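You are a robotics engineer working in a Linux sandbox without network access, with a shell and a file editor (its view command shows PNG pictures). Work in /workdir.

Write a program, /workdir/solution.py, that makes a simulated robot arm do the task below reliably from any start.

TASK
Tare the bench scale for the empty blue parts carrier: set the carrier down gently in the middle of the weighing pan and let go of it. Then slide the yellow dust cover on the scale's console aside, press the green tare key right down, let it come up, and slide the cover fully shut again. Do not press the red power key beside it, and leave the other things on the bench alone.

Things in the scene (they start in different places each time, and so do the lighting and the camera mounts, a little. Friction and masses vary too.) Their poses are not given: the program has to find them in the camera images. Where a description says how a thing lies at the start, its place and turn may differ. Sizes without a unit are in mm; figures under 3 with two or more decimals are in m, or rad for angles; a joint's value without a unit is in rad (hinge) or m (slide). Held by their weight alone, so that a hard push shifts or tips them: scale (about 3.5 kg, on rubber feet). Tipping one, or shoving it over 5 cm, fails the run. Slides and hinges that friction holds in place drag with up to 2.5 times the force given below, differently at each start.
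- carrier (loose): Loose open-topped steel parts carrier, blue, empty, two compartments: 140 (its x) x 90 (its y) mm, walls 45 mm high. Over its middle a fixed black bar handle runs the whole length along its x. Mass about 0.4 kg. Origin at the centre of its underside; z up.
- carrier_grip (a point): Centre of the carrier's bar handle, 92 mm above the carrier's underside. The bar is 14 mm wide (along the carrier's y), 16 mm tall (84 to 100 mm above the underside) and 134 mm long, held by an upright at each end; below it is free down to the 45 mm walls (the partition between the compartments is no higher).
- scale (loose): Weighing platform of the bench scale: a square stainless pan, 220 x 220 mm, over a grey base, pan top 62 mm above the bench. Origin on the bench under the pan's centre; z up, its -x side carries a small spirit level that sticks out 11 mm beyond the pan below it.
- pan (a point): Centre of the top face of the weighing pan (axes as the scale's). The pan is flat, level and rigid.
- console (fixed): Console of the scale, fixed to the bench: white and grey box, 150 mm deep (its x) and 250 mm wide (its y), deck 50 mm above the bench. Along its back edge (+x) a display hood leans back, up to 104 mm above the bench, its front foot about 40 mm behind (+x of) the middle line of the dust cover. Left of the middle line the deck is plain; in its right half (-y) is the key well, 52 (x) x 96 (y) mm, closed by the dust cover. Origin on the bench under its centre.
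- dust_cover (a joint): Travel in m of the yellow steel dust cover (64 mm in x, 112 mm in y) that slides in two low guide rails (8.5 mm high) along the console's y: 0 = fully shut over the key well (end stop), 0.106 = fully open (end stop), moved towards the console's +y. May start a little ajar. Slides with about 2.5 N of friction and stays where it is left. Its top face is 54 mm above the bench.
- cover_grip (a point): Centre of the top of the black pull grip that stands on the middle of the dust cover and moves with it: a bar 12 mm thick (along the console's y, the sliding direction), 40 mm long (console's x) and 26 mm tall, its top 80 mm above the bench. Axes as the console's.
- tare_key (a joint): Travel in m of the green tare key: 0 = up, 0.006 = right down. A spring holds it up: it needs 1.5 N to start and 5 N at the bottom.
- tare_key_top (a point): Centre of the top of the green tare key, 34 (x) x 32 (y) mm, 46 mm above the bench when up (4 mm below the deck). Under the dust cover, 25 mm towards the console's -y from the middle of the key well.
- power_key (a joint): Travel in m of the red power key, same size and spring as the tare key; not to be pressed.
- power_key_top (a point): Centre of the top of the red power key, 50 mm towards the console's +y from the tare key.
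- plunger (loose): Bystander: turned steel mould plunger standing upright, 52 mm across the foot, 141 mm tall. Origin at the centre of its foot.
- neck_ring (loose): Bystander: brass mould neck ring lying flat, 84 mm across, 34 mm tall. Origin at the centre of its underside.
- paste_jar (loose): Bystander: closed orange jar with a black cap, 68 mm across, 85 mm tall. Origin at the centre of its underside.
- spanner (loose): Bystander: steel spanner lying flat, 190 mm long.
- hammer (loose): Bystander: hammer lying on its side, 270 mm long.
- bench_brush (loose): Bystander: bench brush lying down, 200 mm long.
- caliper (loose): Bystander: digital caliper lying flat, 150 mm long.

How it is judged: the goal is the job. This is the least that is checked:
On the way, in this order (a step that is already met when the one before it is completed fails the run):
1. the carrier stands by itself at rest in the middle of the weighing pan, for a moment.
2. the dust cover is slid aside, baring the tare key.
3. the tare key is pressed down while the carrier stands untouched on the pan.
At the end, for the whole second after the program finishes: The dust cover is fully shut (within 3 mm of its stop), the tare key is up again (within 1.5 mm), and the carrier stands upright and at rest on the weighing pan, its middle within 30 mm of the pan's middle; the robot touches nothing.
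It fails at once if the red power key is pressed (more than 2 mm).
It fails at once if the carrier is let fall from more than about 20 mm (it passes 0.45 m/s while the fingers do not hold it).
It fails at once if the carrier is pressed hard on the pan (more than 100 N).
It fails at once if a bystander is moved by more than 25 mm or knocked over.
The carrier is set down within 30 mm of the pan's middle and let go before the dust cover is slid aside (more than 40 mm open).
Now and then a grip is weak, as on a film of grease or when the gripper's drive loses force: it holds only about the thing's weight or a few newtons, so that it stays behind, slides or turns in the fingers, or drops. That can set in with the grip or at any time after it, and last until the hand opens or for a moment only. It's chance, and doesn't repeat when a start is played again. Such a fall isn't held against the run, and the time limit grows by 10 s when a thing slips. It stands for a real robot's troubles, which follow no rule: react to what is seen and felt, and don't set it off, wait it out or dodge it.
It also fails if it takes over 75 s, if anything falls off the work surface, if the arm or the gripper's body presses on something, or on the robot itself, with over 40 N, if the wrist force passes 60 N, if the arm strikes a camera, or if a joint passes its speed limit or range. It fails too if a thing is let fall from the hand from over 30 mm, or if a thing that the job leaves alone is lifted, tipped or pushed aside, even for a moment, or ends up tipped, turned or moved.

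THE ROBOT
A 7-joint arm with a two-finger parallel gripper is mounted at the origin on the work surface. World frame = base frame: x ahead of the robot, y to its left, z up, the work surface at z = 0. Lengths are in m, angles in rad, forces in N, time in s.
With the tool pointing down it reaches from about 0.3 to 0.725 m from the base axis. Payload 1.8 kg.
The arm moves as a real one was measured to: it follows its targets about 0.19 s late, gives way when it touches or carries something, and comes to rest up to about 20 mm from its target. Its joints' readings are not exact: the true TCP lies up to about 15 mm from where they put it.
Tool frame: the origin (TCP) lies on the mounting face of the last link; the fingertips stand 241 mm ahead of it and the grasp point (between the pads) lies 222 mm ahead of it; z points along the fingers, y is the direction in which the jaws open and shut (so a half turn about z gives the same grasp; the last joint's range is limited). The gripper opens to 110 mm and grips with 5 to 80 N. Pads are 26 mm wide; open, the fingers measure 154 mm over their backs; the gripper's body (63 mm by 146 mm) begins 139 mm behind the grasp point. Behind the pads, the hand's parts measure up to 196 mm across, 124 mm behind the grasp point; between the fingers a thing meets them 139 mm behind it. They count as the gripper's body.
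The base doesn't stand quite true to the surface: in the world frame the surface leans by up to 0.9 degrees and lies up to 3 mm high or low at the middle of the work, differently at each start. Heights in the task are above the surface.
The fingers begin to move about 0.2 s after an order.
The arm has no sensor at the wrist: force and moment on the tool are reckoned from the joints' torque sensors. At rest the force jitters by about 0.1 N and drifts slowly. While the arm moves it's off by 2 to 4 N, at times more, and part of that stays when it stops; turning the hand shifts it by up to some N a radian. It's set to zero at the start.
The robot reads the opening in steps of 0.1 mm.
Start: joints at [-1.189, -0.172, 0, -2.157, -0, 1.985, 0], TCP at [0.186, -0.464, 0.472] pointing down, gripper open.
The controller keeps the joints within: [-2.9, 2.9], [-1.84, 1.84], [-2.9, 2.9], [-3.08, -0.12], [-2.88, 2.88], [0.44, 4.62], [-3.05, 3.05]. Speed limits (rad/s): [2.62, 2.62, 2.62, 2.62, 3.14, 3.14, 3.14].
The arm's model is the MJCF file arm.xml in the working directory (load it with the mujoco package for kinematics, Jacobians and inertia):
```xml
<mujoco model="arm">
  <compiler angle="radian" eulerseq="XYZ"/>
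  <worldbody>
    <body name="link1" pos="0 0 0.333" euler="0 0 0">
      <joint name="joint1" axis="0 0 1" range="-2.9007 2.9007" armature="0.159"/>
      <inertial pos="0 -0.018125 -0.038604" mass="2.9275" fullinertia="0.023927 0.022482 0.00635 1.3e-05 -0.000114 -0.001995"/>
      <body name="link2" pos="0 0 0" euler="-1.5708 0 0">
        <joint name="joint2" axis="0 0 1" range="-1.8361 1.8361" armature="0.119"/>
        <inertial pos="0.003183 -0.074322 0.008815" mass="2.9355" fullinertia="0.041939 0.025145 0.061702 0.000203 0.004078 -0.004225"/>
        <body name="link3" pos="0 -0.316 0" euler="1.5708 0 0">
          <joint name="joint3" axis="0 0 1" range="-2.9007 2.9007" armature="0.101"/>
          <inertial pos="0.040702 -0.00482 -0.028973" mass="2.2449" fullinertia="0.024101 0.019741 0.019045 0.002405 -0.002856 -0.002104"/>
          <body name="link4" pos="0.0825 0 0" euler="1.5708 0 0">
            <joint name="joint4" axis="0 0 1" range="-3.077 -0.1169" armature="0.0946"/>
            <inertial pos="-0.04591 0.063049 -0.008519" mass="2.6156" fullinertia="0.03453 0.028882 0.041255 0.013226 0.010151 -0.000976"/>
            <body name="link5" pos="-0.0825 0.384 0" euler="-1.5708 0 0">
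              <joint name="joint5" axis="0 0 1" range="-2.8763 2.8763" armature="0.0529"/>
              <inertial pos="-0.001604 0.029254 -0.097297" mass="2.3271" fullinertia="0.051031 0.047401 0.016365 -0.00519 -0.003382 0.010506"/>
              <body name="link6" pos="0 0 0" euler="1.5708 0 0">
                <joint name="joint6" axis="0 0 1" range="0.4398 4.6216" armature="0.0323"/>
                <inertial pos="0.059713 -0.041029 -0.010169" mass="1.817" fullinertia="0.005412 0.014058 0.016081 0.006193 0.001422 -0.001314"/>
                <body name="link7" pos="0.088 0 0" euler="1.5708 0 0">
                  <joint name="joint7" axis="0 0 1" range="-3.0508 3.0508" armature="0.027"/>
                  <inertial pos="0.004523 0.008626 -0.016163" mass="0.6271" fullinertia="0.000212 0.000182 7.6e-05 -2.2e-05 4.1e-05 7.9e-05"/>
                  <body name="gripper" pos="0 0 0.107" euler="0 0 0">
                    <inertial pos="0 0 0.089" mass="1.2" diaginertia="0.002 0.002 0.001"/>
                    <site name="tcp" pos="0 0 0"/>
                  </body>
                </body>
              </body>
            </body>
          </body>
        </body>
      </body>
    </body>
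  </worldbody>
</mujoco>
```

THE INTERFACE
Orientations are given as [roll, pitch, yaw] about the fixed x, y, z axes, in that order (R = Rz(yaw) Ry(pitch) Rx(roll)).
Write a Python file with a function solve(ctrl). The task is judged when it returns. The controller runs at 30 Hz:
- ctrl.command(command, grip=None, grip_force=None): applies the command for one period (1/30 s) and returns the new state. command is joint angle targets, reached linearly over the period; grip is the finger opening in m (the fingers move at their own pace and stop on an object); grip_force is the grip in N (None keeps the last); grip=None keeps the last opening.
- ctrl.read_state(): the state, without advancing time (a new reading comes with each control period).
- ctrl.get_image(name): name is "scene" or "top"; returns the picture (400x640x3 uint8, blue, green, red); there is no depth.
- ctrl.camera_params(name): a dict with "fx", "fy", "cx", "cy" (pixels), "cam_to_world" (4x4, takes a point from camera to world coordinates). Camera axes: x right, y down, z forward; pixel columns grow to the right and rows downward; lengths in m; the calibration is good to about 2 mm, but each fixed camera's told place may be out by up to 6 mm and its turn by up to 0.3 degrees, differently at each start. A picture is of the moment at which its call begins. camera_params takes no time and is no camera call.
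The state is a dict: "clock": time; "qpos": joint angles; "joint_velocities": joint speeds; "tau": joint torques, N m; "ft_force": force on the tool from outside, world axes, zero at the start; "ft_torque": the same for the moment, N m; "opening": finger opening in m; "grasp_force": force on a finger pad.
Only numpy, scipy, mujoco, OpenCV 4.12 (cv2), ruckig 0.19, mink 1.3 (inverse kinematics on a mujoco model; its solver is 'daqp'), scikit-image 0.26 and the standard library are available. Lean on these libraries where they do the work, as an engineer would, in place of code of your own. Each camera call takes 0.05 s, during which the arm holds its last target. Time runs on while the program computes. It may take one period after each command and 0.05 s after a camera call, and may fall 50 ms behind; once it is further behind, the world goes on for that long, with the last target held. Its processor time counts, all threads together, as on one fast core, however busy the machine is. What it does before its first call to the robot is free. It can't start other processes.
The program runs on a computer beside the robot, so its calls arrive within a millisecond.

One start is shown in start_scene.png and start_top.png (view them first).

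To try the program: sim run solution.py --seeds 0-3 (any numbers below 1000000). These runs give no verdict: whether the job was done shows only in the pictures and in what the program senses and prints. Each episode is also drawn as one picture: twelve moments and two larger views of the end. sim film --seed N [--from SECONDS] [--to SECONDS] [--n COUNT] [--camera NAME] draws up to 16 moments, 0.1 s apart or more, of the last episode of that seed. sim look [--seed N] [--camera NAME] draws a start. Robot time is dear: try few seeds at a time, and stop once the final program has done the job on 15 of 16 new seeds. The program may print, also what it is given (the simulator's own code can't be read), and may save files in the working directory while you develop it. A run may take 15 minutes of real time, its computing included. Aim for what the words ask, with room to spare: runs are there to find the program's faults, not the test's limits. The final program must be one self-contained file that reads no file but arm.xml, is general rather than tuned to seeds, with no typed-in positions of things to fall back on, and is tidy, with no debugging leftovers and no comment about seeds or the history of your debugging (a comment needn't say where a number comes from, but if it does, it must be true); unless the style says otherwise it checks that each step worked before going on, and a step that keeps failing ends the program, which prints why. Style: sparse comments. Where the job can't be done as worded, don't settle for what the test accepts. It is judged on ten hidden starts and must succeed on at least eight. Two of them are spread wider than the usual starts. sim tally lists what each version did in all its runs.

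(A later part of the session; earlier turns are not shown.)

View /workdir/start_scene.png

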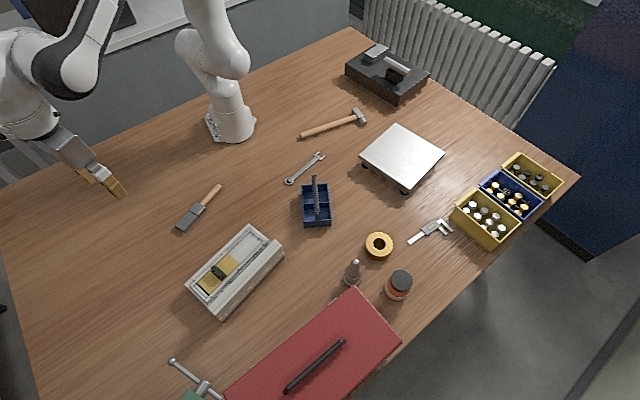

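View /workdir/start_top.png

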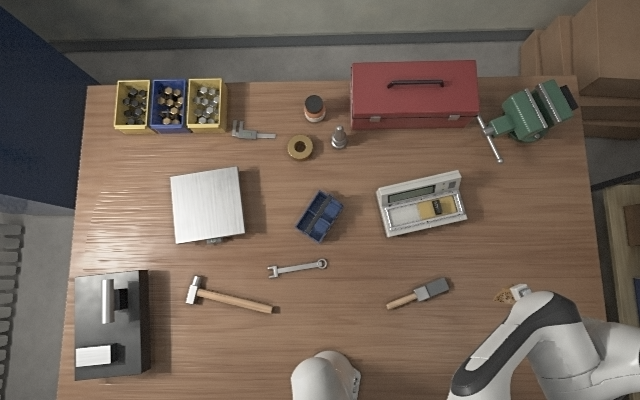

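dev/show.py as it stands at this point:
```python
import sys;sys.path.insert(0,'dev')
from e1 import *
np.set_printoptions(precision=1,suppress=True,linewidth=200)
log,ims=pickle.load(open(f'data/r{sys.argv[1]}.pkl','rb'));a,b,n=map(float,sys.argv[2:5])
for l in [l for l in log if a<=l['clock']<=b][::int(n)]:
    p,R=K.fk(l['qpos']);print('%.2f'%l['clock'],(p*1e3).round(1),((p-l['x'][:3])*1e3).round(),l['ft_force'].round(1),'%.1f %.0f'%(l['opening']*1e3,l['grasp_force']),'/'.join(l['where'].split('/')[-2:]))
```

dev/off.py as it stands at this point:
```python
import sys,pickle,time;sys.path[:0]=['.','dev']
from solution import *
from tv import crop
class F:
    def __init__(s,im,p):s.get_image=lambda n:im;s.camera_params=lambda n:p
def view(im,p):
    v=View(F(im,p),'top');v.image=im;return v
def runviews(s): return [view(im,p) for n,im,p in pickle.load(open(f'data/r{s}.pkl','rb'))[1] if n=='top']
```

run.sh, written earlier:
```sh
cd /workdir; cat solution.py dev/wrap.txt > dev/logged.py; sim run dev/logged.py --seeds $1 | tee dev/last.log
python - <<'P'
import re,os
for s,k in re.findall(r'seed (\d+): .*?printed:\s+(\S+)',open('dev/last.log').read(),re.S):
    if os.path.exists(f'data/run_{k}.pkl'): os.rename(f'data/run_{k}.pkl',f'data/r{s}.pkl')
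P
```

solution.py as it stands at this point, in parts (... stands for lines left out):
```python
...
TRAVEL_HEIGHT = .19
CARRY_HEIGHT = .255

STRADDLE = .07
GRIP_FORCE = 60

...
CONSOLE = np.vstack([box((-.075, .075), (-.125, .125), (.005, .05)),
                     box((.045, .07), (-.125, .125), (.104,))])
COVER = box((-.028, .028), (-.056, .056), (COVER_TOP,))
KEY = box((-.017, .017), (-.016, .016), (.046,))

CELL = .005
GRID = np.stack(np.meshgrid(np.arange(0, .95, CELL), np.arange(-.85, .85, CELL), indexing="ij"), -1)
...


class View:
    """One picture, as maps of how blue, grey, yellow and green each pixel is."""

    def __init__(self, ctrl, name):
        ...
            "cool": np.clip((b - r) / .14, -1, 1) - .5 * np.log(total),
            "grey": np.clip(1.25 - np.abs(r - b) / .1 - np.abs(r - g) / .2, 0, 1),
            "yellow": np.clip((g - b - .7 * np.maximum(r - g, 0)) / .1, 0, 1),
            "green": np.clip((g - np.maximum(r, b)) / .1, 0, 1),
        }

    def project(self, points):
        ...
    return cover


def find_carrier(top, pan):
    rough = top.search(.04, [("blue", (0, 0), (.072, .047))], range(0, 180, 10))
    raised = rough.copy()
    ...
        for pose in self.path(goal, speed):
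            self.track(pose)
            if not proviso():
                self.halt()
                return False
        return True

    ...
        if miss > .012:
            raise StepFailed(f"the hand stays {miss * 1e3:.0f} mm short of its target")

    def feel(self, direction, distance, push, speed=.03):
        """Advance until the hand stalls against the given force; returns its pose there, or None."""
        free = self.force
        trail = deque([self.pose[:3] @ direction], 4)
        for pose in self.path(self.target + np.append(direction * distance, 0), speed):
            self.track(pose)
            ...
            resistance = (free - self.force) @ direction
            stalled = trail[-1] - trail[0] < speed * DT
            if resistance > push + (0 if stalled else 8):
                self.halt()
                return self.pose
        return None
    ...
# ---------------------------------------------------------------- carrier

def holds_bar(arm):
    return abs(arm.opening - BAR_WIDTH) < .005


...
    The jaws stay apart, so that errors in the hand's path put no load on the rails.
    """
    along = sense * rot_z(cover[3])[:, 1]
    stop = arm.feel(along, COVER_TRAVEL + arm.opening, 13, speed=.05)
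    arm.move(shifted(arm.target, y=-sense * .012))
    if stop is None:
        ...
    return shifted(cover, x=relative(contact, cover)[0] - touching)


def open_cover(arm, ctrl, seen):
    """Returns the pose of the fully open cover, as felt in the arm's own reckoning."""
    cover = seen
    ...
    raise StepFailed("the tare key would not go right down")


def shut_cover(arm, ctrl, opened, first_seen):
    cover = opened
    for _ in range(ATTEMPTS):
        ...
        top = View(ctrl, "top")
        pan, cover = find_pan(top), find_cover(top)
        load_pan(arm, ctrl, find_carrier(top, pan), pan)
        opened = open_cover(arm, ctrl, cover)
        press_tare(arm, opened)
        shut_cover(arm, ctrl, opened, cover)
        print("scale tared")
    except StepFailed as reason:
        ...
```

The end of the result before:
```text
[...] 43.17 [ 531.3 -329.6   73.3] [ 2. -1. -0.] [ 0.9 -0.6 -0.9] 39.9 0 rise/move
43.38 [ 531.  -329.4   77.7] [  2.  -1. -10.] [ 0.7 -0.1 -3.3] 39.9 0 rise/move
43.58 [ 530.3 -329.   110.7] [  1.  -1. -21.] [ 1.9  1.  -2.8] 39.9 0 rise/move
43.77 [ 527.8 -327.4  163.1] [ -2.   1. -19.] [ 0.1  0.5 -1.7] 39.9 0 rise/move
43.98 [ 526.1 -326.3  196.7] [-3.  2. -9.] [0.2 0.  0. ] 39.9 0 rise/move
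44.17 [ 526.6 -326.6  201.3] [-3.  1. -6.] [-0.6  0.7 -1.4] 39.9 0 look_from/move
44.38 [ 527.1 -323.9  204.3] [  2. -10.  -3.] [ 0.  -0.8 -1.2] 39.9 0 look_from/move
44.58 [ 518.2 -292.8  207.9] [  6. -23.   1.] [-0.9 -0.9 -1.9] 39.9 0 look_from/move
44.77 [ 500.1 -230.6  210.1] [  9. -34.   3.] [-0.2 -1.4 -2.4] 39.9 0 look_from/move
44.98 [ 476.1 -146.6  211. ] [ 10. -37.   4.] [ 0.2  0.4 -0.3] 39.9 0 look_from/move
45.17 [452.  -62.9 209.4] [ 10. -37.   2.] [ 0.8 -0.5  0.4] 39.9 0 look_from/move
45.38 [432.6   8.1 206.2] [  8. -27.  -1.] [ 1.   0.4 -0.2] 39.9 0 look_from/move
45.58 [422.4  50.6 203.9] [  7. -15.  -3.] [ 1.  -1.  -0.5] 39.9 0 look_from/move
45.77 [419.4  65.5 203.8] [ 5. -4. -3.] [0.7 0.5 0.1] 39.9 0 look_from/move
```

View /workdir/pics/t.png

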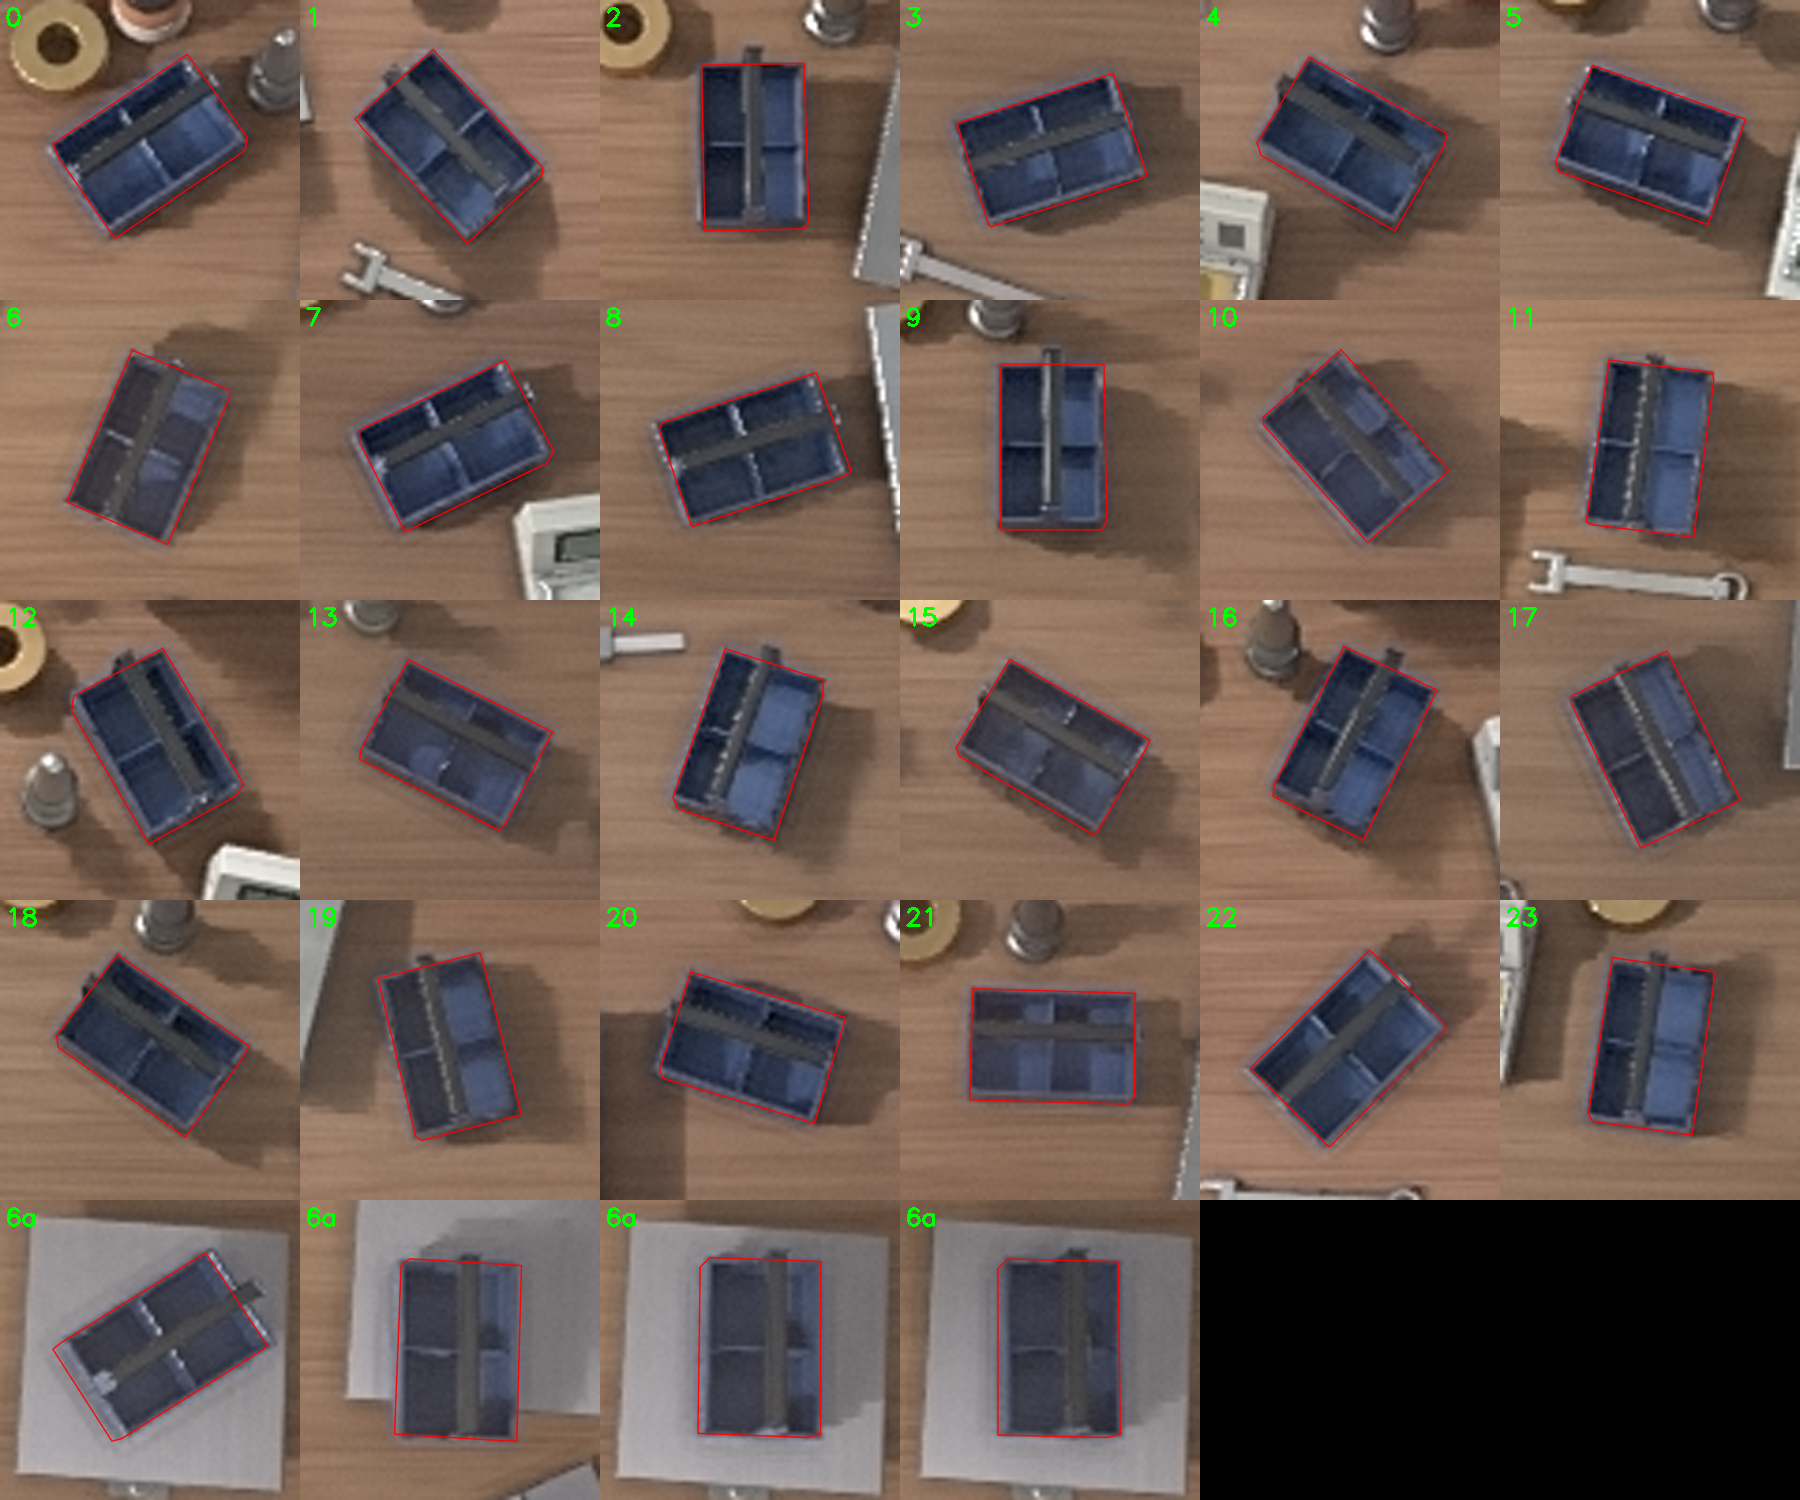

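```bash
cd /workdir; python - <<'E'
s=open('solution.py').read()
def rep(a,b):
    global s
    assert s.count(a)==1,a
    s=s.replace(a,b)
rep('KEY = box((-.017, .017), (-.016, .016), (.046,))\n','')
rep('''            "green": np.clip((g - np.maximum(r, b)) / .1, 0, 1),\n''','')
rep('how blue, grey, yellow and green each pixel is','how blue, cool (bluish and dark), grey and yellow each pixel is')
rep('= -.6  #','= -.75  #')
rep('STRADDLE = .07','STRADDLE = .066')
rep('''def find_carrier(''','''def find_slid_cover(top, first_seen):
    along_rails = [shifted(first_seen, y=y) for y in np.arange(-.03, .12, CELL)]
    rough = max(along_rails, key=lambda pose: top.contrast("yellow", place(COVER, pose)))
    return top.fit("yellow", COVER, rough, turn=False)[0]


def find_carrier(''')
rep('push, speed=.03):','push, speed=.03, dwell=0.):')
rep('        free = self.force\n','        free, trim = self.force, self.trim\n')
rep('''else 8):
''','''else 8):
                self.hold(dwell)
                contact, self.trim = self.pose, trim
''')
rep('''                self.halt()
                return self.pose''','''                self.halt()
                return contact''')
rep('return abs(arm.opening - BAR_WIDTH) < .005','return .003 < arm.opening < 2 * BAR_WIDTH')
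rep('13, speed=.05','16, speed=.05')
a=s.index('def open_cover');b=s.index('def shut_cover')
s=s[:a]+'''def open_cover(arm, cover, first_seen):
    """Returns the pose of the fully open cover, as felt in the arm's own reckoning, or None."""
    arm.set_jaws(STRADDLE)
    arm.travel(shifted(cover, z=GRIP_TOP + .015))
    arm.settle(.003)
    contact = arm.feel(-UP, .075, 6)
    if contact is None:
        return None
    cover = at_height(cover, contact[2] - COVER_TOP)
    arm.move(shifted(cover, z=SLIDE_HEIGHT))
    arm.settle()
    cover = push_cover(arm, cover, 1)
    if cover is None or relative(cover, first_seen)[1] < .55 * COVER_TRAVEL:
        return None
    return feel_grip_end(arm, cover)


def look_at_cover(arm, ctrl, first_seen):
    bearing = azimuth(first_seen) - np.copysign(.7, azimuth(first_seen))
    arm.rise(PAN_TOP + HOVER_HEIGHT + .02)
    return find_slid_cover(look_from(arm, ctrl, shifted(np.array([0, 0, 0, bearing]), x=.42)), first_seen)


def press_key(arm, opened):
    """Returns whether the fingertips went as deep as the tare key's bottom."""
    key = shifted(opened, y=TARE_KEY_Y - COVER_TRAVEL)
    clear = opened[2] + GRIP_TOP + .025
    arm.rise(clear)
    arm.move(at_height(key, clear))
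    arm.move(shifted(key, z=SLIDE_HEIGHT))
    arm.settle()
    bottom = arm.feel(-UP, .05, 10, speed=.02, dwell=.3)
    arm.rise(clear)
    if bottom is None:
        return False
    height = relative(bottom, key)[2]
    print(f"tare key pressed to {height * 1e3:.1f} mm above the bench")
    return height < KEY_BOTTOM + .0025


def tare(arm, ctrl, first_seen):
    cover = first_seen
    for _ in range(ATTEMPTS):
        opened = open_cover(arm, cover, first_seen)
        if opened is not None:
            print("cover open, felt", np.round(relative(opened, first_seen) * 1e3), "mm from where it was first seen")
            if press_key(arm, opened):
                return opened
        cover = look_at_cover(arm, ctrl, first_seen)
    raise StepFailed("the dust cover would not slide open" if opened is None else "the tare key would not go down")


'''+s[b:]
rep('''        opened = open_cover(arm, ctrl, cover)
        press_tare(arm, opened)
''','''        opened = tare(arm, ctrl, cover)
''')
open('solution.py','w').write(s)
E
bash dev/run.sh 0-2; bash dev/run.sh 12
```

```text
seed 0: ran (46.32 s, 0.87 s of it while the program computed)
  peaks (forces smoothed over 0.04 s; joint_speed as a share of its limit): {'wrist_N': 17.2, 'joint_speed': 0.47}
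  printed:
    0.32035
    carrier set down, 8 mm from the middle of the pan
    cover open, felt [  4. 100.  11.] mm from where it was first seen
    tare key pressed to 38.9 mm above the bench
    cover slid back 110.6 mm, seen -2.4 mm from where it began
    scale tared
seed 1: ran (45.53 s, 0.88 s of it while the program computed)
  peaks (forces smoothed over 0.04 s; joint_speed as a share of its limit): {'wrist_N': 18.37, 'joint_speed': 0.49}
  printed:
    0.31781
    carrier set down, 6 mm from the middle of the pan
    cover open, felt [11. 79.  5.] mm from where it was first seen
    tare key pressed to 39.3 mm above the bench
    cover slid back 112.5 mm, seen -10.7 mm from where it began
    scale tared
seed 2: ran (45.28 s, 0.89 s of it while the program computed)
  peaks (forces smoothed over 0.04 s; joint_speed as a share of its limit): {'wrist_N': 19.25, 'joint_speed': 0.44}
  printed:
    0.31070
    carrier set down, 12 mm from the middle of the pan
    cover open, felt [ 5. 96.  9.] mm from where it was first seen
    tare key pressed to 39.3 mm above the bench
    cover slid back 109.7 mm, seen -7.6 mm from where it began
    scale tared
seed 0 drawn, picture: /workdir/pics/film_30_0.png
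seed 1 drawn, picture: /workdir/pics/film_30_1.png
seed 2 drawn, picture: /workdir/pics/film_30_2.png
3 run
seed 12: ran (53.52 s, 0.92 s of it while the program computed)
  peaks (forces smoothed over 0.04 s; joint_speed as a share of its limit): {'wrist_N': 26.86, 'joint_speed': 0.38}
  printed:
    0.31007
    carrier set down, 4 mm from the middle of the pan
    cover open, felt [ 7. 87.  7.] mm from where it was first seen
    tare key pressed to 39.6 mm above the bench
    cover slid back 112.2 mm, seen -10.5 mm from where it began
    scale tared
seed 12 drawn, picture: /workdir/pics/film_31_12.png
1 run
```

View /workdir/pics/film_31_12.png

```bash
cd /workdir; python dev/show.py 12 3 55 7; cat > dev/diff.py <<'E'
import sys;sys.path.insert(0,'dev')
from off import *
o=[]
for s in sys.argv[1:]:
    V=runviews(s);a,b=V[0].image,V[-1].image
    d=np.clip(128+2*(b.astype(int)-a),0,255).astype('u1')
    o.append(cv2.putText(np.hstack([b[80:330,100:540],d[80:330,100:540]]).copy(),s,(5,25),0,.8,(0,255,0),2))
o+=[o[0]*0]*(-len(o)%2)
cv2.imwrite('pics/d.png',np.vstack([np.hstack(o[i:i+2]) for i in range(0,len(o),2)]))
E
python dev/diff.py 0 1 2 12
```

View /workdir/pics/d.png

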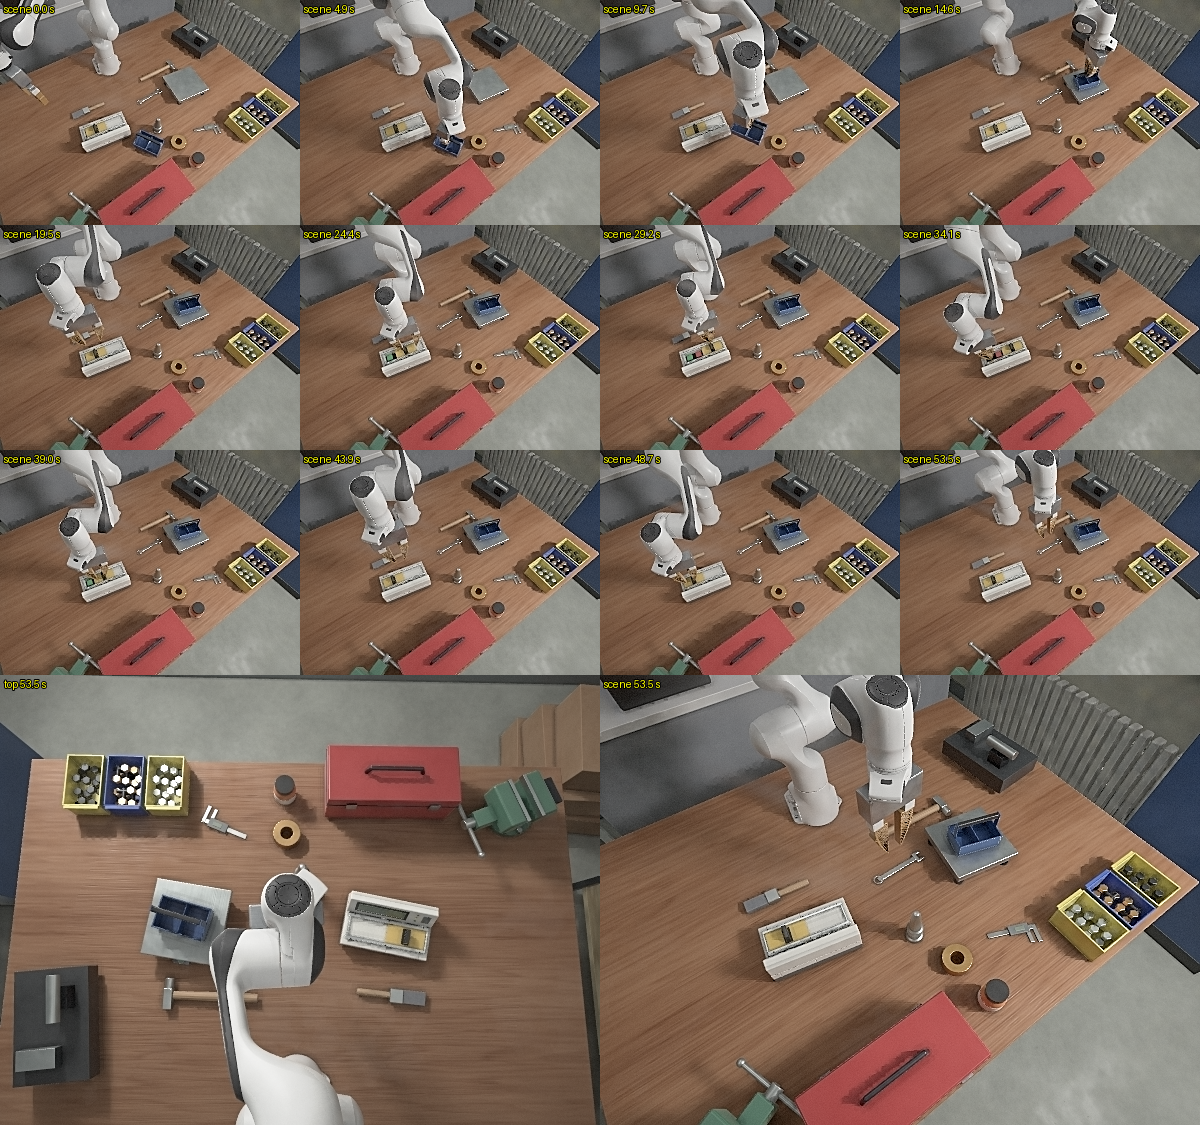

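```text
3.02 [628.5 -98.5 191.9] [-5.  2.  2.] [ 1.1 -1.1  0.1] 66.0 0 grasp_carrier/settle
3.25 [628.4 -98.4 191.6] [-5.  2.  2.] [ 0.7 -1.7  0.4] 66.0 0 grasp_carrier/settle
3.48 [628.7 -98.5 190.4] [-4.  2.  0.] [-0.1 -0.8  0.9] 66.0 0 grasp_carrier/settle
3.72 [630.5 -98.8 189.8] [-3.  1.  1.] [ 0.  -0.2  0.5] 66.0 0 grasp_carrier/move
3.95 [630.7 -98.8 178.1] [-2.  1. 13.] [-1.7  0.3  1.8] 66.0 0 grasp_carrier/move
4.18 [633.6 -99.3 139.3] [0. 1. 9.] [-0.6 -0.1  0.4] 66.0 0 grasp_carrier/move
4.42 [636.3 -99.7 127.3] [3. 0. 2.] [-0.3  0.1  0.4] 66.0 0 grasp_carrier/feel
4.65 [633.6 -99.4 123.3] [0. 1. 8.] [-1.4  0.8  0.2] 66.0 0 grasp_carrier/feel
4.88 [632.4 -99.4 107. ] [-1.  1.  5.] [-1.9 -1.3  0.9] 66.0 0 grasp_carrier/feel
5.12 [633.  -99.5  93. ] [-0.  1.  5.] [-0.7 -1.   1.7] 66.0 0 grasp_carrier/feel
5.35 [633.4 -99.8  79.7] [0. 0. 6.] [-0.5 -0.2  0.8] 66.0 0 grasp_carrier/feel
5.58 [634.1 -99.9  69.3] [1. 0. 1.] [-0.2 -0.7  0.3] 66.0 0 grasp_carrier/feel
5.82 [634.  -99.9  69.2] [1. 0. 1.] [-0.5 -0.5  0.6] 66.0 0 grasp_carrier/centre_on_bar
6.05 [ 634.  -100.    69.2] [1. 0. 1.] [-0.3 -0.3  0.7] 66.0 0 centre_on_bar/set_jaws
6.28 [ 634.  -100.    69.2] [1. 0. 1.] [-0.3 -0.3  0.6] 64.4 0 centre_on_bar/set_jaws
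6.52 [ 634.  -100.    69.2] [1. 0. 1.] [-0.2 -0.4  0.7] 55.3 0 centre_on_bar/set_jaws
6.75 [ 634.  -100.    69.2] [1. 0. 1.] [-0.1 -0.5  0.7] 46.0 0 centre_on_bar/set_jaws
6.98 [ 634.  -100.    69.2] [1. 0. 1.] [-0.1 -0.4  0.7] 36.6 0 centre_on_bar/set_jaws
7.22 [ 633.8 -101.6   69.1] [-1.  1.  1.] [-0.   0.7  0.1] 27.3 0 centre_on_bar/move
7.45 [ 638.4 -110.2   68.3] [ 0. -1.  0.] [-0.9 -1.5  0.9] 37.8 0 centre_on_bar/move
7.68 [ 638.2 -109.9   67.8] [ 0. -1. -0.] [-0.8 -1.2  0.8] 38.0 0 grasp_carrier/set_jaws
7.92 [ 638.  -109.9   67.7] [-0. -1. -0.] [-0.8 -1.6  1. ] 24.6 0 grasp_carrier/set_jaws
8.15 [ 637.5 -109.5   67.7] [-1. -1. -0.] [-1.2 -2.3  1. ] 11.4 60 load_pan/grasp_carrier
8.38 [ 637.5 -109.5   67.7] [ 0. -0. -0.] [-1.1 -2.2  1. ] 11.4 60 carry_to_pan/move
8.62 [ 637.9 -109.8   70.9] [  0.  -0. -17.] [-1.2 -0.4 -6.1] 11.4 60 carry_to_pan/move
8.85 [ 636.7 -109.6  104.6] [ -1.  -0. -29.] [-3.3 -1.2 -5.9] 11.4 60 carry_to_pan/move
9.08 [ 636.6 -109.6  155.2] [ -1.  -0. -25.] [ 0.7 -0.2 -4.3] 11.4 60 carry_to_pan/move
9.32 [ 636.7 -109.6  206.2] [ -1.  -0. -20.] [-0.6 -0.6 -4.4] 11.4 60 carry_to_pan/move
9.55 [ 635.7 -109.4  246.3] [-2.  0. -8.] [-0.1 -1.4 -3.6] 11.4 60 carry_to_pan/move
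9.78 [ 635.4 -109.3  251.6] [-2. -1. -3.] [-0.6 -0.7 -5.3] 11.4 60 carry_to_pan/move
10.02 [ 631.6 -100.3  253.8] [  5. -15.  -1.] [ 0.1 -2.7 -5. ] 11.4 60 carry_to_pan/move
10.25 [609.8 -51.3 256. ] [  9. -28.   1.] [ 0.6 -2.  -5.9] 11.4 60 carry_to_pan/move
10.48 [577.5  22.9 255.9] [  9. -29.   1.] [-1.  -1.9 -5.3] 11.4 60 carry_to_pan/move
10.72 [548.   95.2 254.2] [ 12. -31.  -1.] [ 0.7 -1.9 -4.5] 11.4 60 carry_to_pan/move
10.95 [518.7 168.2 253.2] [ 15. -34.  -2.] [ 0.7 -2.2 -5. ] 11.4 60 carry_to_pan/move
11.18 [487.4 242.5 253.4] [ 14. -30.  -2.] [ 0.2 -1.2 -5.6] 11.4 60 carry_to_pan/move
11.42 [463.8 297.8 255.6] [  7. -14.   1.] [ 1.2  0.1 -3.9] 11.4 60 carry_to_pan/move
11.65 [456.3 314.3 255.2] [ 2. -2.  0.] [ 0.6  1.5 -4.3] 11.4 60 carry_to_pan/move
11.88 [454.8 315.2 250.9] [ 0. -1. 11.] [ 0.3  1.1 -1.1] 11.4 60 carry_to_pan/move
12.12 [454.4 315.3 212.6] [-0. -1. 15.] [-0.2 -0.8 -4.6] 11.4 60 carry_to_pan/move
12.35 [457.3 317.3 177.8] [3. 1. 3.] [ 0.   0.1 -5.3] 11.4 60 carry_to_pan/move
12.58 [457.6 317.8 177.3] [3. 1. 3.] [-0.8  0.2 -4.1] 11.4 60 carry_to_pan/feel
12.82 [454.7 315.9 171.9] [ 0. -1.  5.] [-0.1  1.1 -4.1] 11.4 60 carry_to_pan/feel
13.05 [454.3 315.7 163.4] [-0. -1.  3.] [-0.6  1.5 -3.5] 11.4 60 carry_to_pan/feel
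13.28 [454.6 316.1 155.8] [ 0. -0.  3.] [-1.2  1.7 -3.1] 11.4 60 carry_to_pan/feel
13.52 [454.8 316.3 149.3] [ 0. -0.  3.] [-1.2  1.1 -2.8] 11.4 60 carry_to_pan/feel
13.75 [454.9 316.4 142.2] [ 0. -0.  3.] [-0.3  0.4 -2.9] 11.4 60 carry_to_pan/feel
13.98 [454.9 316.5 135. ] [0. 0. 3.] [ 0.3  0.2 -2. ] 11.4 60 carry_to_pan/feel
14.22 [454.9 316.5 128.1] [0. 0. 3.] [-0.3  0.  -2.3] 11.4 60 carry_to_pan/feel
14.45 [455.4 317.3 124.7] [1. 1. 7.] [-0.8 -0.7  1.5] 11.4 60 carry_to_pan/feel
14.68 [456.6 318.2 125.4] [1. 1. 1.] [-0.2  0.1 -4.1] 13.3 5 carry_to_pan/set_jaws
14.92 [457.7 318.9 126.5] [2. 2. 2.] [ 0.1 -0.7 -4.2] 13.3 5 carry_to_pan/feel
15.15 [456.9 318.4 124.4] [1. 1. 6.] [-0.4 -1.4  0.9] 13.2 5 carry_to_pan/feel
15.38 [458.5 319.5 126.4] [2. 1. 2.] [-0.1 -0.9 -5.3] 13.3 5 let_go/set_jaws
15.62 [463.5 323.  132.8] [7. 5. 8.] [-1.   1.4 -0.4] 50.2 0 let_go/set_jaws
15.85 [464.1 323.5 133.9] [7. 5. 6.] [-1.1  1.  -0.7] 50.9 0 rise/move
16.08 [460.3 320.8 151.6] [  3.   2. -12.] [-0.6  0.  -1.6] 50.9 0 rise/move
16.32 [457.5 318.9 195.8] [ 1.  0. -6.] [1.2 0.3 0.2] 50.9 0 rise/move
16.55 [455.6 317.5 205.9] [-1. -1. -1.] [ 0.3  0.6 -0.1] 50.9 0 look_from/move
16.78 [455.7 314.1 205.7] [-1. 10. -1.] [1.4 3.4 1.5] 50.9 0 look_from/move
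17.02 [456.2 273.7 207.5] [-1. 27.  0.] [-0.2  3.  -0. ] 50.9 0 look_from/move
17.25 [457.  192.1 208.8] [-1. 34.  2.] [-1.1  1.  -0.7] 50.9 0 look_from/move
17.48 [457.6 102.7 208. ] [-1. 36.  1.] [-0.3  0.4 -1.3] 50.9 0 look_from/move
17.72 [459.8  14.3 206. ] [ 0. 40. -1.] [-0.1  1.1 -0.7] 50.9 0 look_from/move
17.95 [462.  -76.3 205.6] [ 2. 39. -1.] [-1.5  1.3  0.2] 50.9 0 look_from/move
18.18 [ 465.  -152.8  205.2] [ 5. 24. -2.] [-1.9 -0.9 -0.1] 50.9 0 look_from/move
18.42 [ 463.6 -188.4  206. ] [ 3.  6. -1.] [-1.5 -0.9  1.1] 50.9 0 look_from/move
18.80 [ 461.7 -194.1  207.6] [2. 2. 1.] [-0.2  0.5 -0.1] 50.9 0 travel/move
19.03 [ 452.9 -207.1  204.6] [ 8. 17.  3.] [-0.3  1.9  0.3] 65.4 0 travel/move
19.27 [ 428.2 -251.7  196.6] [ 9. 20.  3.] [-1.1  1.4  0.1] 66.0 0 travel/move
19.50 [ 411.1 -288.2  191.7] [4. 6. 2.] [-1.2  0.1 -0.8] 66.0 0 travel/move
19.73 [ 407.6 -293.   191. ] [1. 2. 2.] [-0.6  1.3 -0.2] 66.0 0 travel/move
19.97 [ 405.4 -293.4  178.5] [-2.  2. 15.] [-1.9  0.7  2.6] 66.0 0 travel/move
20.20 [ 406.4 -294.3  130.4] [-1.  1. 15.] [0.5 0.9 1.1] 66.0 0 travel/move
20.43 [ 410.4 -297.1   98.3] [ 3. -2.  3.] [-1.5 -0.1  0.9] 66.0 0 travel/move
20.67 [ 410.7 -297.4   99.1] [ 4. -2.  4.] [-1.8  1.4  0.2] 66.0 0 open_cover/settle
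20.90 [ 407.8 -295.3   96.3] [ 1. -0.  2.] [-0.5 -0.4 -0.4] 66.0 0 open_cover/feel
21.13 [ 405.3 -293.5   91.5] [-2.  2.  3.] [-0.3 -0.9  0.1] 66.0 0 open_cover/feel
21.37 [ 406.4 -294.3   85. ] [-1.  1.  4.] [-0.6 -0.1  1.5] 66.0 0 open_cover/feel
21.60 [ 406.7 -294.4   77.5] [-0.  1.  3.] [-1.7 -0.6  0.6] 66.0 0 open_cover/feel
21.83 [ 407.1 -294.8   70.4] [0. 0. 3.] [-2.3 -0.1  1.6] 66.0 0 open_cover/feel
22.07 [ 407.4 -295.    63.5] [0. 0. 3.] [-1.2  0.4  1.3] 66.0 0 open_cover/feel
22.30 [ 407.6 -295.1   61.3] [-0.  0. -0.] [-2.8  2.2  8.5] 65.9 4 open_cover/move
22.53 [ 408.6 -295.9   66.6] [ 1. -1. -4.] [-0.7 -1.6 -2.1] 66.0 0 open_cover/move
22.77 [ 407.1 -294.8   74. ] [0. 0. 1.] [-1.3 -1.4 -0.9] 66.0 0 push_cover/feel
23.00 [ 407.2 -292.4   73.1] [-1. -5. -0.] [-1.7 -1.9 -0.1] 66.0 0 push_cover/feel
23.23 [ 408.4 -281.6   73. ] [-2. -6. -0.] [-1.7 -2.2 -1.4] 66.0 0 push_cover/feel
23.47 [ 410.1 -274.7   73.2] [ -3. -11.  -0.] [-3.5 -7.4 -1.1] 66.0 2 push_cover/feel
23.70 [ 412.1 -265.6   73. ] [ -3. -13.  -0.] [-2.7 -6.5 -1. ] 66.0 2 push_cover/feel
23.93 [ 415.4 -249.4   73. ] [-2. -8. -0.] [-1.6 -5.6 -1.8] 66.0 2 push_cover/feel
24.17 [ 418.4 -235.3   72.8] [-2. -5. -0.] [-2.7 -5.6 -2.4] 66.0 2 push_cover/feel
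24.40 [ 420.8 -223.3   72.8] [-2. -5. -1.] [-1.6 -7.  -1.7] 66.0 2 push_cover/feel
24.63 [ 423.2 -212.    72.7] [-1. -5. -1.] [-1.6 -5.6 -0.8] 66.0 2 push_cover/feel
24.87 [ 425.6 -200.5   72.6] [-1. -5. -1.] [-1.2 -6.5 -1.4] 66.0 2 push_cover/feel
25.10 [ 428.  -189.1   72.5] [-1. -5. -1.] [-1.9 -6.  -2.4] 66.0 2 push_cover/feel
25.33 [ 429.1 -184.2   72.4] [ -2. -11.  -1.] [ -3.8 -12.8  -4.5] 66.0 5 push_cover/feel
25.57 [ 429.3 -183.5   72.3] [ 0.  0. -0.] [ -3.9 -18.3  -6.4] 66.2 9 feel/halt
25.80 [ 426.7 -189.3   72.3] [-1.  1. -0.] [-1.9  2.2 -0.1] 66.0 0 push_cover/move
26.03 [ 425.1 -198.3   72.4] [-2. -3.  0.] [-1.6  1.6  0.6] 66.0 0 feel_grip_end/move
26.27 [ 423.  -194.4   72.1] [10. -2. -0.] [ 1.7 -2.5  0.8] 66.0 0 feel_grip_end/move
26.50 [ 389.  -187.9   73.8] [12. -2.  1.] [-0.5 -0.6  0.3] 66.0 0 feel_grip_end/move
26.73 [ 366.1 -182.7   76.1] [-1.  1.  3.] [-1.5  0.4  1. ] 66.0 0 feel_grip_end/move
26.97 [ 366.6 -183.7   72.9] [ 1.  5. -0.] [-1.5  1.5  0.4] 66.0 0 feel_grip_end/move
27.20 [ 365.  -196.6   72.2] [ 1.  2. -1.] [-0.1  1.4 -0.9] 3.6 0 feel_grip_end/move
27.43 [ 364.7 -197.9   72.5] [-2.  1. -1.] [-0.5  2.2 -0.5] 0.5 0 feel_grip_end/feel
27.67 [ 370.9 -200.9   73.1] [-3. -1. -0.] [-2.7  0.8  0.4] 0.5 0 feel_grip_end/feel
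27.90 [ 378.2 -202.1   72.5] [-2. -1. -1.] [-3.   0.2  0.5] 0.5 0 feel_grip_end/feel
28.13 [ 385.5 -202.6   72.5] [-2.  0. -1.] [-2.7 -0.8  0.1] 0.5 0 feel_grip_end/feel
28.37 [ 392.2 -203.9   72.8] [-2.  0. -0.] [-2.7 -0.3  0.3] 0.5 0 feel_grip_end/feel
28.60 [ 398.4 -205.    73.2] [-3.  1. -0.] [-4.2 -0.5  2.3] 0.5 2 feel_grip_end/feel
28.83 [ 398.7 -204.9   72.8] [0. 0. 0.] [-8.   1.1  5.2] 0.5 4 feel/halt
29.07 [ 397.2 -204.2   72. ] [ 5. -1. -1.] [ 0.5 -0.5  1.3] 0.5 0 feel_grip_end/move
29.30 [ 390.  -202.    72.1] [ 1.  1. -1.] [-0.7  0.1  0.3] 0.5 0 rise/move
29.53 [ 392.  -203.1   76.9] [  3.  -0. -10.] [-1.5  1.1 -2. ] 0.5 0 rise/move
29.77 [ 391.7 -203.2  104.5] [ 3. -0. -6.] [-0.9 -1.4 -0.9] 0.5 0 rise/move
30.00 [ 388.  -201.3  111.3] [-1.  2. -1.] [-0.2 -0.8 -1. ] 0.5 0 press_key/move
30.23 [ 388.2 -213.5  110.3] [-4. 16. -2.] [-2.1  3.  -1.4] 0.5 0 press_key/move
30.47 [ 397.8 -265.   111.6] [-1. 24. -1.] [-2.6  2.1  0.2] 0.5 0 press_key/move
30.70 [ 407.7 -321.1  111.5] [ 3. 12. -1.] [-0.   0.1  1.6] 0.5 0 press_key/move
30.93 [ 406.1 -338.3  111.6] [ 1.  2. -1.] [-1.8  1.6 -0.2] 0.5 0 press_key/move
31.17 [ 404.  -337.9  110.8] [-1.  2.  8.] [-0.3  0.1  1.1] 0.5 0 press_key/move
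31.40 [ 402.2 -336.4   85.8] [-3.  4.  9.] [-2.1 -0.1  0.7] 0.5 0 press_key/move
31.63 [ 406.2 -339.8   75.4] [1. 0. 2.] [-3.3  0.2  0.5] 0.5 0 press_key/settle
31.87 [ 406.2 -339.8   75.1] [1. 0. 2.] [-2.7 -0.3  0.1] 0.5 0 press_key/settle
32.10 [ 405.8 -339.6   74.3] [1. 0. 1.] [-2.  -0.5  1.6] 0.5 0 press_key/feel
32.33 [ 404.6 -338.8   70.7] [-1.  1.  2.] [-1.3 -1.4  0.6] 0.5 0 press_key/feel
32.57 [ 404.6 -338.8   65.7] [-1.  1.  2.] [-0.1 -0.2 -0.1] 0.5 0 press_key/feel
32.80 [ 404.7 -338.9   61. ] [-1.  1.  2.] [-1.  -0.9  1. ] 0.5 0 press_key/feel
33.03 [ 405.6 -339.7   56.9] [0. 0. 2.] [-1.8 -1.2  1. ] 0.5 0 press_key/feel
33.27 [ 405.6 -339.8   52.7] [0. 0. 3.] [-1.7 -1.2  1.9] 0.5 1 press_key/feel
33.50 [ 405.6 -339.8   50.9] [0. 0. 6.] [-1.8 -0.6  3.8] 0.5 2 press_key/feel
33.73 [ 405.7 -339.9   47.5] [0. 0. 7.] [-1.6  1.9  6.5] 0.5 4 press_key/feel
33.97 [ 405.7 -339.9   47.2] [ 1.  0. 11.] [-1.9  2.7 11.4] 0.5 6 press_key/feel
34.20 [ 405.8 -339.9   46.9] [ 1.  0. 12.] [-2.5  3.4 15.1] 0.5 8 press_key/feel
34.43 [ 405.8 -339.9   47.6] [ 0. -0. -0.] [-1.6  1.5  5.8] 0.5 3 rise/move
34.67 [ 407.  -341.    61.6] [  1.  -1. -10.] [-1.5 -0.6 -2.9] 0.5 0 rise/move
34.90 [ 406.  -340.1   96.4] [  0.  -0. -10.] [-1.6 -1.2  0.3] 0.5 0 rise/move
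35.13 [ 403.9 -338.3  108.9] [-2.  2. -3.] [-1.9 -0.5 -2.6] 0.5 0 shut_cover/move
35.37 [ 405.3 -335.7  109.7] [ -3. -10.  -3.] [-2.2 -3.  -1.9] 14.7 0 shut_cover/move
35.60 [ 413.1 -297.7  111.2] [ -6. -24.  -1.] [-1.2 -3.1  0. ] 39.8 0 shut_cover/move
35.83 [ 425.  -239.4  113.2] [ -3. -15.   1.] [-0.9 -1.3  0.1] 39.9 0 shut_cover/move
36.07 [ 429.5 -214.4  112.6] [-1. -3.  0.] [-1.1 -0.6  0.5] 39.9 0 shut_cover/move
36.30 [ 429.8 -213.2  112.1] [-1. -2.  4.] [-1.5 -0.8  1.3] 39.9 0 shut_cover/move
36.53 [ 429.3 -211.    91.6] [-2.  1.  9.] [-0.3 -1.3  2.2] 39.9 0 shut_cover/move
36.77 [ 432.5 -212.5   72.1] [ 2. -1. -1.] [-0.1 -1.2 -1.1] 39.9 0 shut_cover/move
37.00 [ 433.4 -212.9   74.3] [ 2. -1.  1.] [-0.5 -0.8 -1. ] 39.9 0 shut_cover/settle
37.23 [ 432.3 -212.4   73.8] [ 1. -1.  0.] [-0.  -1.1 -0.3] 39.9 0 shut_cover/settle
37.47 [ 432.1 -212.3   73.7] [ 1. -1.  0.] [-0.  -1.5  0.1] 39.9 0 shut_cover/settle
37.70 [ 431.6 -213.1   73.6] [2. 5. 0.] [ 0.4 -0.4  0.1] 39.9 0 push_cover/feel
37.93 [ 428.7 -222.    73.6] [1. 8. 0.] [-0.2  0.3 -0.7] 39.9 0 push_cover/feel
38.17 [ 426.8 -230.8   73.5] [ 2. 10.  0.] [-0.   5.2  0. ] 40.1 2 push_cover/feel
38.40 [ 425.3 -238.6   73.5] [ 3. 14.  0.] [-1.   5.9  1.5] 40.1 2 push_cover/feel
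38.63 [ 421.9 -254.2   73.6] [ 1. 10.  0.] [-0.1  5.8  0.1] 40.1 2 push_cover/feel
38.87 [ 418.8 -268.9   73.6] [1. 6. 0.] [-1.4  4.   3. ] 40.1 2 push_cover/feel
39.10 [ 416.1 -281.4   73.7] [0. 5. 0.] [0.1 6.2 3.2] 40.1 2 push_cover/feel
39.33 [ 413.8 -292.6   73.7] [0. 5. 0.] [-1.   5.7  4.1] 40.1 2 push_cover/feel
39.57 [ 411.2 -304.1   73.9] [-0.  5.  1.] [-0.8  6.6  2.1] 40.1 2 push_cover/feel
39.80 [ 409.  -315.6   73.9] [-0.  5.  1.] [-2.6  6.8  2.5] 40.1 2 push_cover/feel
40.03 [ 406.4 -326.9   74. ] [-0.  5.  1.] [-1.9  5.6  2.6] 40.1 2 push_cover/feel
40.27 [ 404.9 -334.3   73.8] [ 0. 10.  1.] [-2.2 10.2  4.9] 40.1 5 push_cover/feel
40.50 [ 404.8 -335.    73.6] [ 2. 19.  0.] [-1.3 14.9  5.1] 40.2 8 push_cover/feel
40.73 [ 404.7 -335.2   73.5] [ 2. 18.  0.] [-0.3 17.   5.9] 40.2 9 push_cover/move
40.97 [ 404.6 -335.1   73.5] [0. 8. 0.] [-0.3 17.4  6. ] 40.2 9 push_cover/move
41.20 [ 404.5 -335.2   73.4] [-0.  8.  0.] [ 0.2 18.1  6.4] 40.2 9 shut_cover/settle
41.43 [ 404.5 -335.2   73.4] [-0.  8.  0.] [ 0.2 18.3  6.8] 40.2 9 shut_cover/settle
41.67 [ 404.5 -335.2   73.4] [-0.  8.  0.] [-0.8 18.9  7.6] 40.2 9 shut_cover/settle
41.90 [ 404.6 -335.3   73.4] [-0.  8.  0.] [-1.4 20.2  8.6] 40.2 10 shut_cover/settle
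42.13 [ 404.6 -335.4   73.4] [-0.  7.  0.] [-2.4 21.4  9.7] 40.2 10 shut_cover/settle
42.37 [ 404.7 -335.5   73.5] [ 0.  7. -2.] [-2.7 22.4  8.8] 40.2 11 rise/move
42.60 [ 404.7 -335.8   75.8] [  0.   7. -31.] [  1.4  19.7 -17.7] 40.2 10 rise/move
42.83 [ 405.9 -359.5  113.5] [  1. -17. -54.] [ 0.2  0.7 -4.2] 40.1 0 rise/move
43.07 [ 397.1 -400.9  209. ] [ -8. -58.   5.] [-2.  -3.2  2.9] 40.1 0 rise/move
43.30 [ 392.4 -378.3  224.3] [-12. -36.  17.] [-1.2 -1.6 -0.2] 40.1 0 look_from/move
43.53 [ 400.8 -349.   210.4] [ -5. -26.   3.] [-0.5 -1.6 -0.5] 40.1 0 look_from/move
43.77 [ 405.3 -293.5  206.9] [ -3. -34.  -0.] [-1.1 -2.9 -0. ] 39.9 0 look_from/move
44.00 [ 409.5 -202.7  210. ] [ -2. -42.   3.] [-1.5 -1.8  0.6] 39.9 0 look_from/move
44.23 [414.4 -99.2 209.2] [ -1. -39.   2.] [-1.7 -1.4 -1.1] 39.9 0 look_from/move
44.47 [418.7 -19.7 205.6] [  1. -26.  -1.] [-1.2 -0.1 -0.7] 39.9 0 look_from/move
44.70 [419.9  19.5 205.8] [  1. -10.  -1.] [-0.4 -0.3 -1.2] 39.9 0 look_from/move
44.98 [419.9  26.9 206.4] [ 1. -3. -1.] [ 0.2 -1.8 -2. ] 39.9 0 shut_cover/move
45.22 [419.4  18.8 206.3] [ 1. 15. -1.] [-1.1  1.5  0.4] 39.9 0 shut_cover/move
45.45 [418.2 -32.7 206.5] [ 2. 31. -0.] [ 0.3  2.5 -0. ] 39.9 0 shut_cover/move
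45.68 [ 415.4 -112.2  207.6] [ 2. 33.  1.] [ 0.1  1.7 -0.5] 39.9 0 shut_cover/move
45.92 [ 415.9 -192.2  207.5] [ 5. 34.  1.] [-2.4 -1.   1.1] 39.9 0 shut_cover/move
46.15 [ 415.4 -270.8  207. ] [ 6. 25. -0.] [-0.7 -1.9  0.8] 39.9 0 shut_cover/move
46.38 [ 411.4 -316.8  206.5] [ 3.  8. -1.] [-1.3  0.8  0.1] 39.9 0 shut_cover/move
46.62 [ 407. -324.  207.] [-1.  2.  0.] [-1.9  1.   1. ] 39.9 0 shut_cover/move
46.85 [ 404.6 -323.   200.6] [-4.  3. 13.] [-1.1  0.7  2.2] 39.9 0 shut_cover/move
47.08 [ 404.2 -322.6  166.4] [-4.  3. 13.] [-1.5 -0.5  0.3] 39.9 0 shut_cover/move
47.32 [ 406.8 -324.7  132.2] [-1.  1. 14.] [-0.6  0.5  1.5] 39.9 0 shut_cover/move
47.55 [ 408.6 -326.1   98. ] [ 0. -0. 14.] [-0.  -1.1  0.5] 39.9 0 shut_cover/move
47.78 [ 410.3 -327.5   76.1] [ 2. -2.  3.] [-1.9 -1.5  1.1] 39.9 0 shut_cover/move
48.02 [ 409.9 -327.2   75.7] [ 2. -2.  2.] [-1.6 -0.6  1.4] 39.9 0 shut_cover/settle
48.25 [ 408.2 -325.8   74.1] [0. 0. 1.] [-1.6 -0.9  1.6] 39.9 0 push_cover/feel
48.48 [ 405.8 -331.3   74.3] [-0.  4.  1.] [-0.7 -0.2 -0.4] 39.9 0 push_cover/feel
48.72 [ 405.3 -334.    74. ] [ 1. 13.  1.] [-0.2  7.4  3.7] 40.1 3 push_cover/feel
48.95 [ 405.3 -334.8   73.6] [ 4. 23.  0.] [-1.1 14.   6.6] 40.2 6 push_cover/feel
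49.18 [ 405.5 -332.9   73.3] [-0.  0. -0.] [-1.6  0.7  1.1] 40.1 0 push_cover/move
49.42 [ 409.7 -323.2   74.1] [2. 0. 1.] [-1.3  1.   0.6] 40.1 0 push_cover/move
49.65 [ 408.  -321.9   74.2] [ 0.  1. -0.] [-1.2  0.8 -0.3] 39.9 0 rise/move
49.88 [ 409.9 -325.1   84.7] [  2.  -2. -15.] [-1.3 -0.8 -3.2] 39.9 0 rise/move
50.12 [ 409.4 -324.5  136.9] [  2.  -1. -22.] [-1.7  1.1 -1.9] 39.9 0 rise/move
50.35 [ 405.6 -321.4  190. ] [ -2.   2. -11.] [-0.7  0.1  0.9] 39.9 0 rise/move
50.58 [ 404.9 -320.9  201.5] [-3.  2. -5.] [-1.9 -0.4 -1.6] 39.9 0 look_from/move
50.82 [ 407.3 -318.1  203.7] [ -1. -10.  -3.] [-2.9 -3.5  0.3] 39.9 0 look_from/move
51.05 [ 409.4 -277.8  207. ] [ -0. -26.  -0.] [-1.3 -4.3 -0.6] 39.9 0 look_from/move
51.28 [ 411.6 -194.2  209.7] [ -1. -38.   3.] [-0.9 -2.1  3.1] 39.9 0 look_from/move
51.52 [415.4 -92.2 208.7] [ -1. -36.   2.] [-0.6 -1.2 -0.7] 39.9 0 look_from/move
51.75 [418.5 -15.3 205.3] [  0. -24.  -2.] [-1.2 -1.6  1. ] 39.9 0 look_from/move
51.98 [419.4  21.4 205.9] [ 1. -9. -1.] [-0.8 -0.2  0.3] 39.9 0 look_from/move
```

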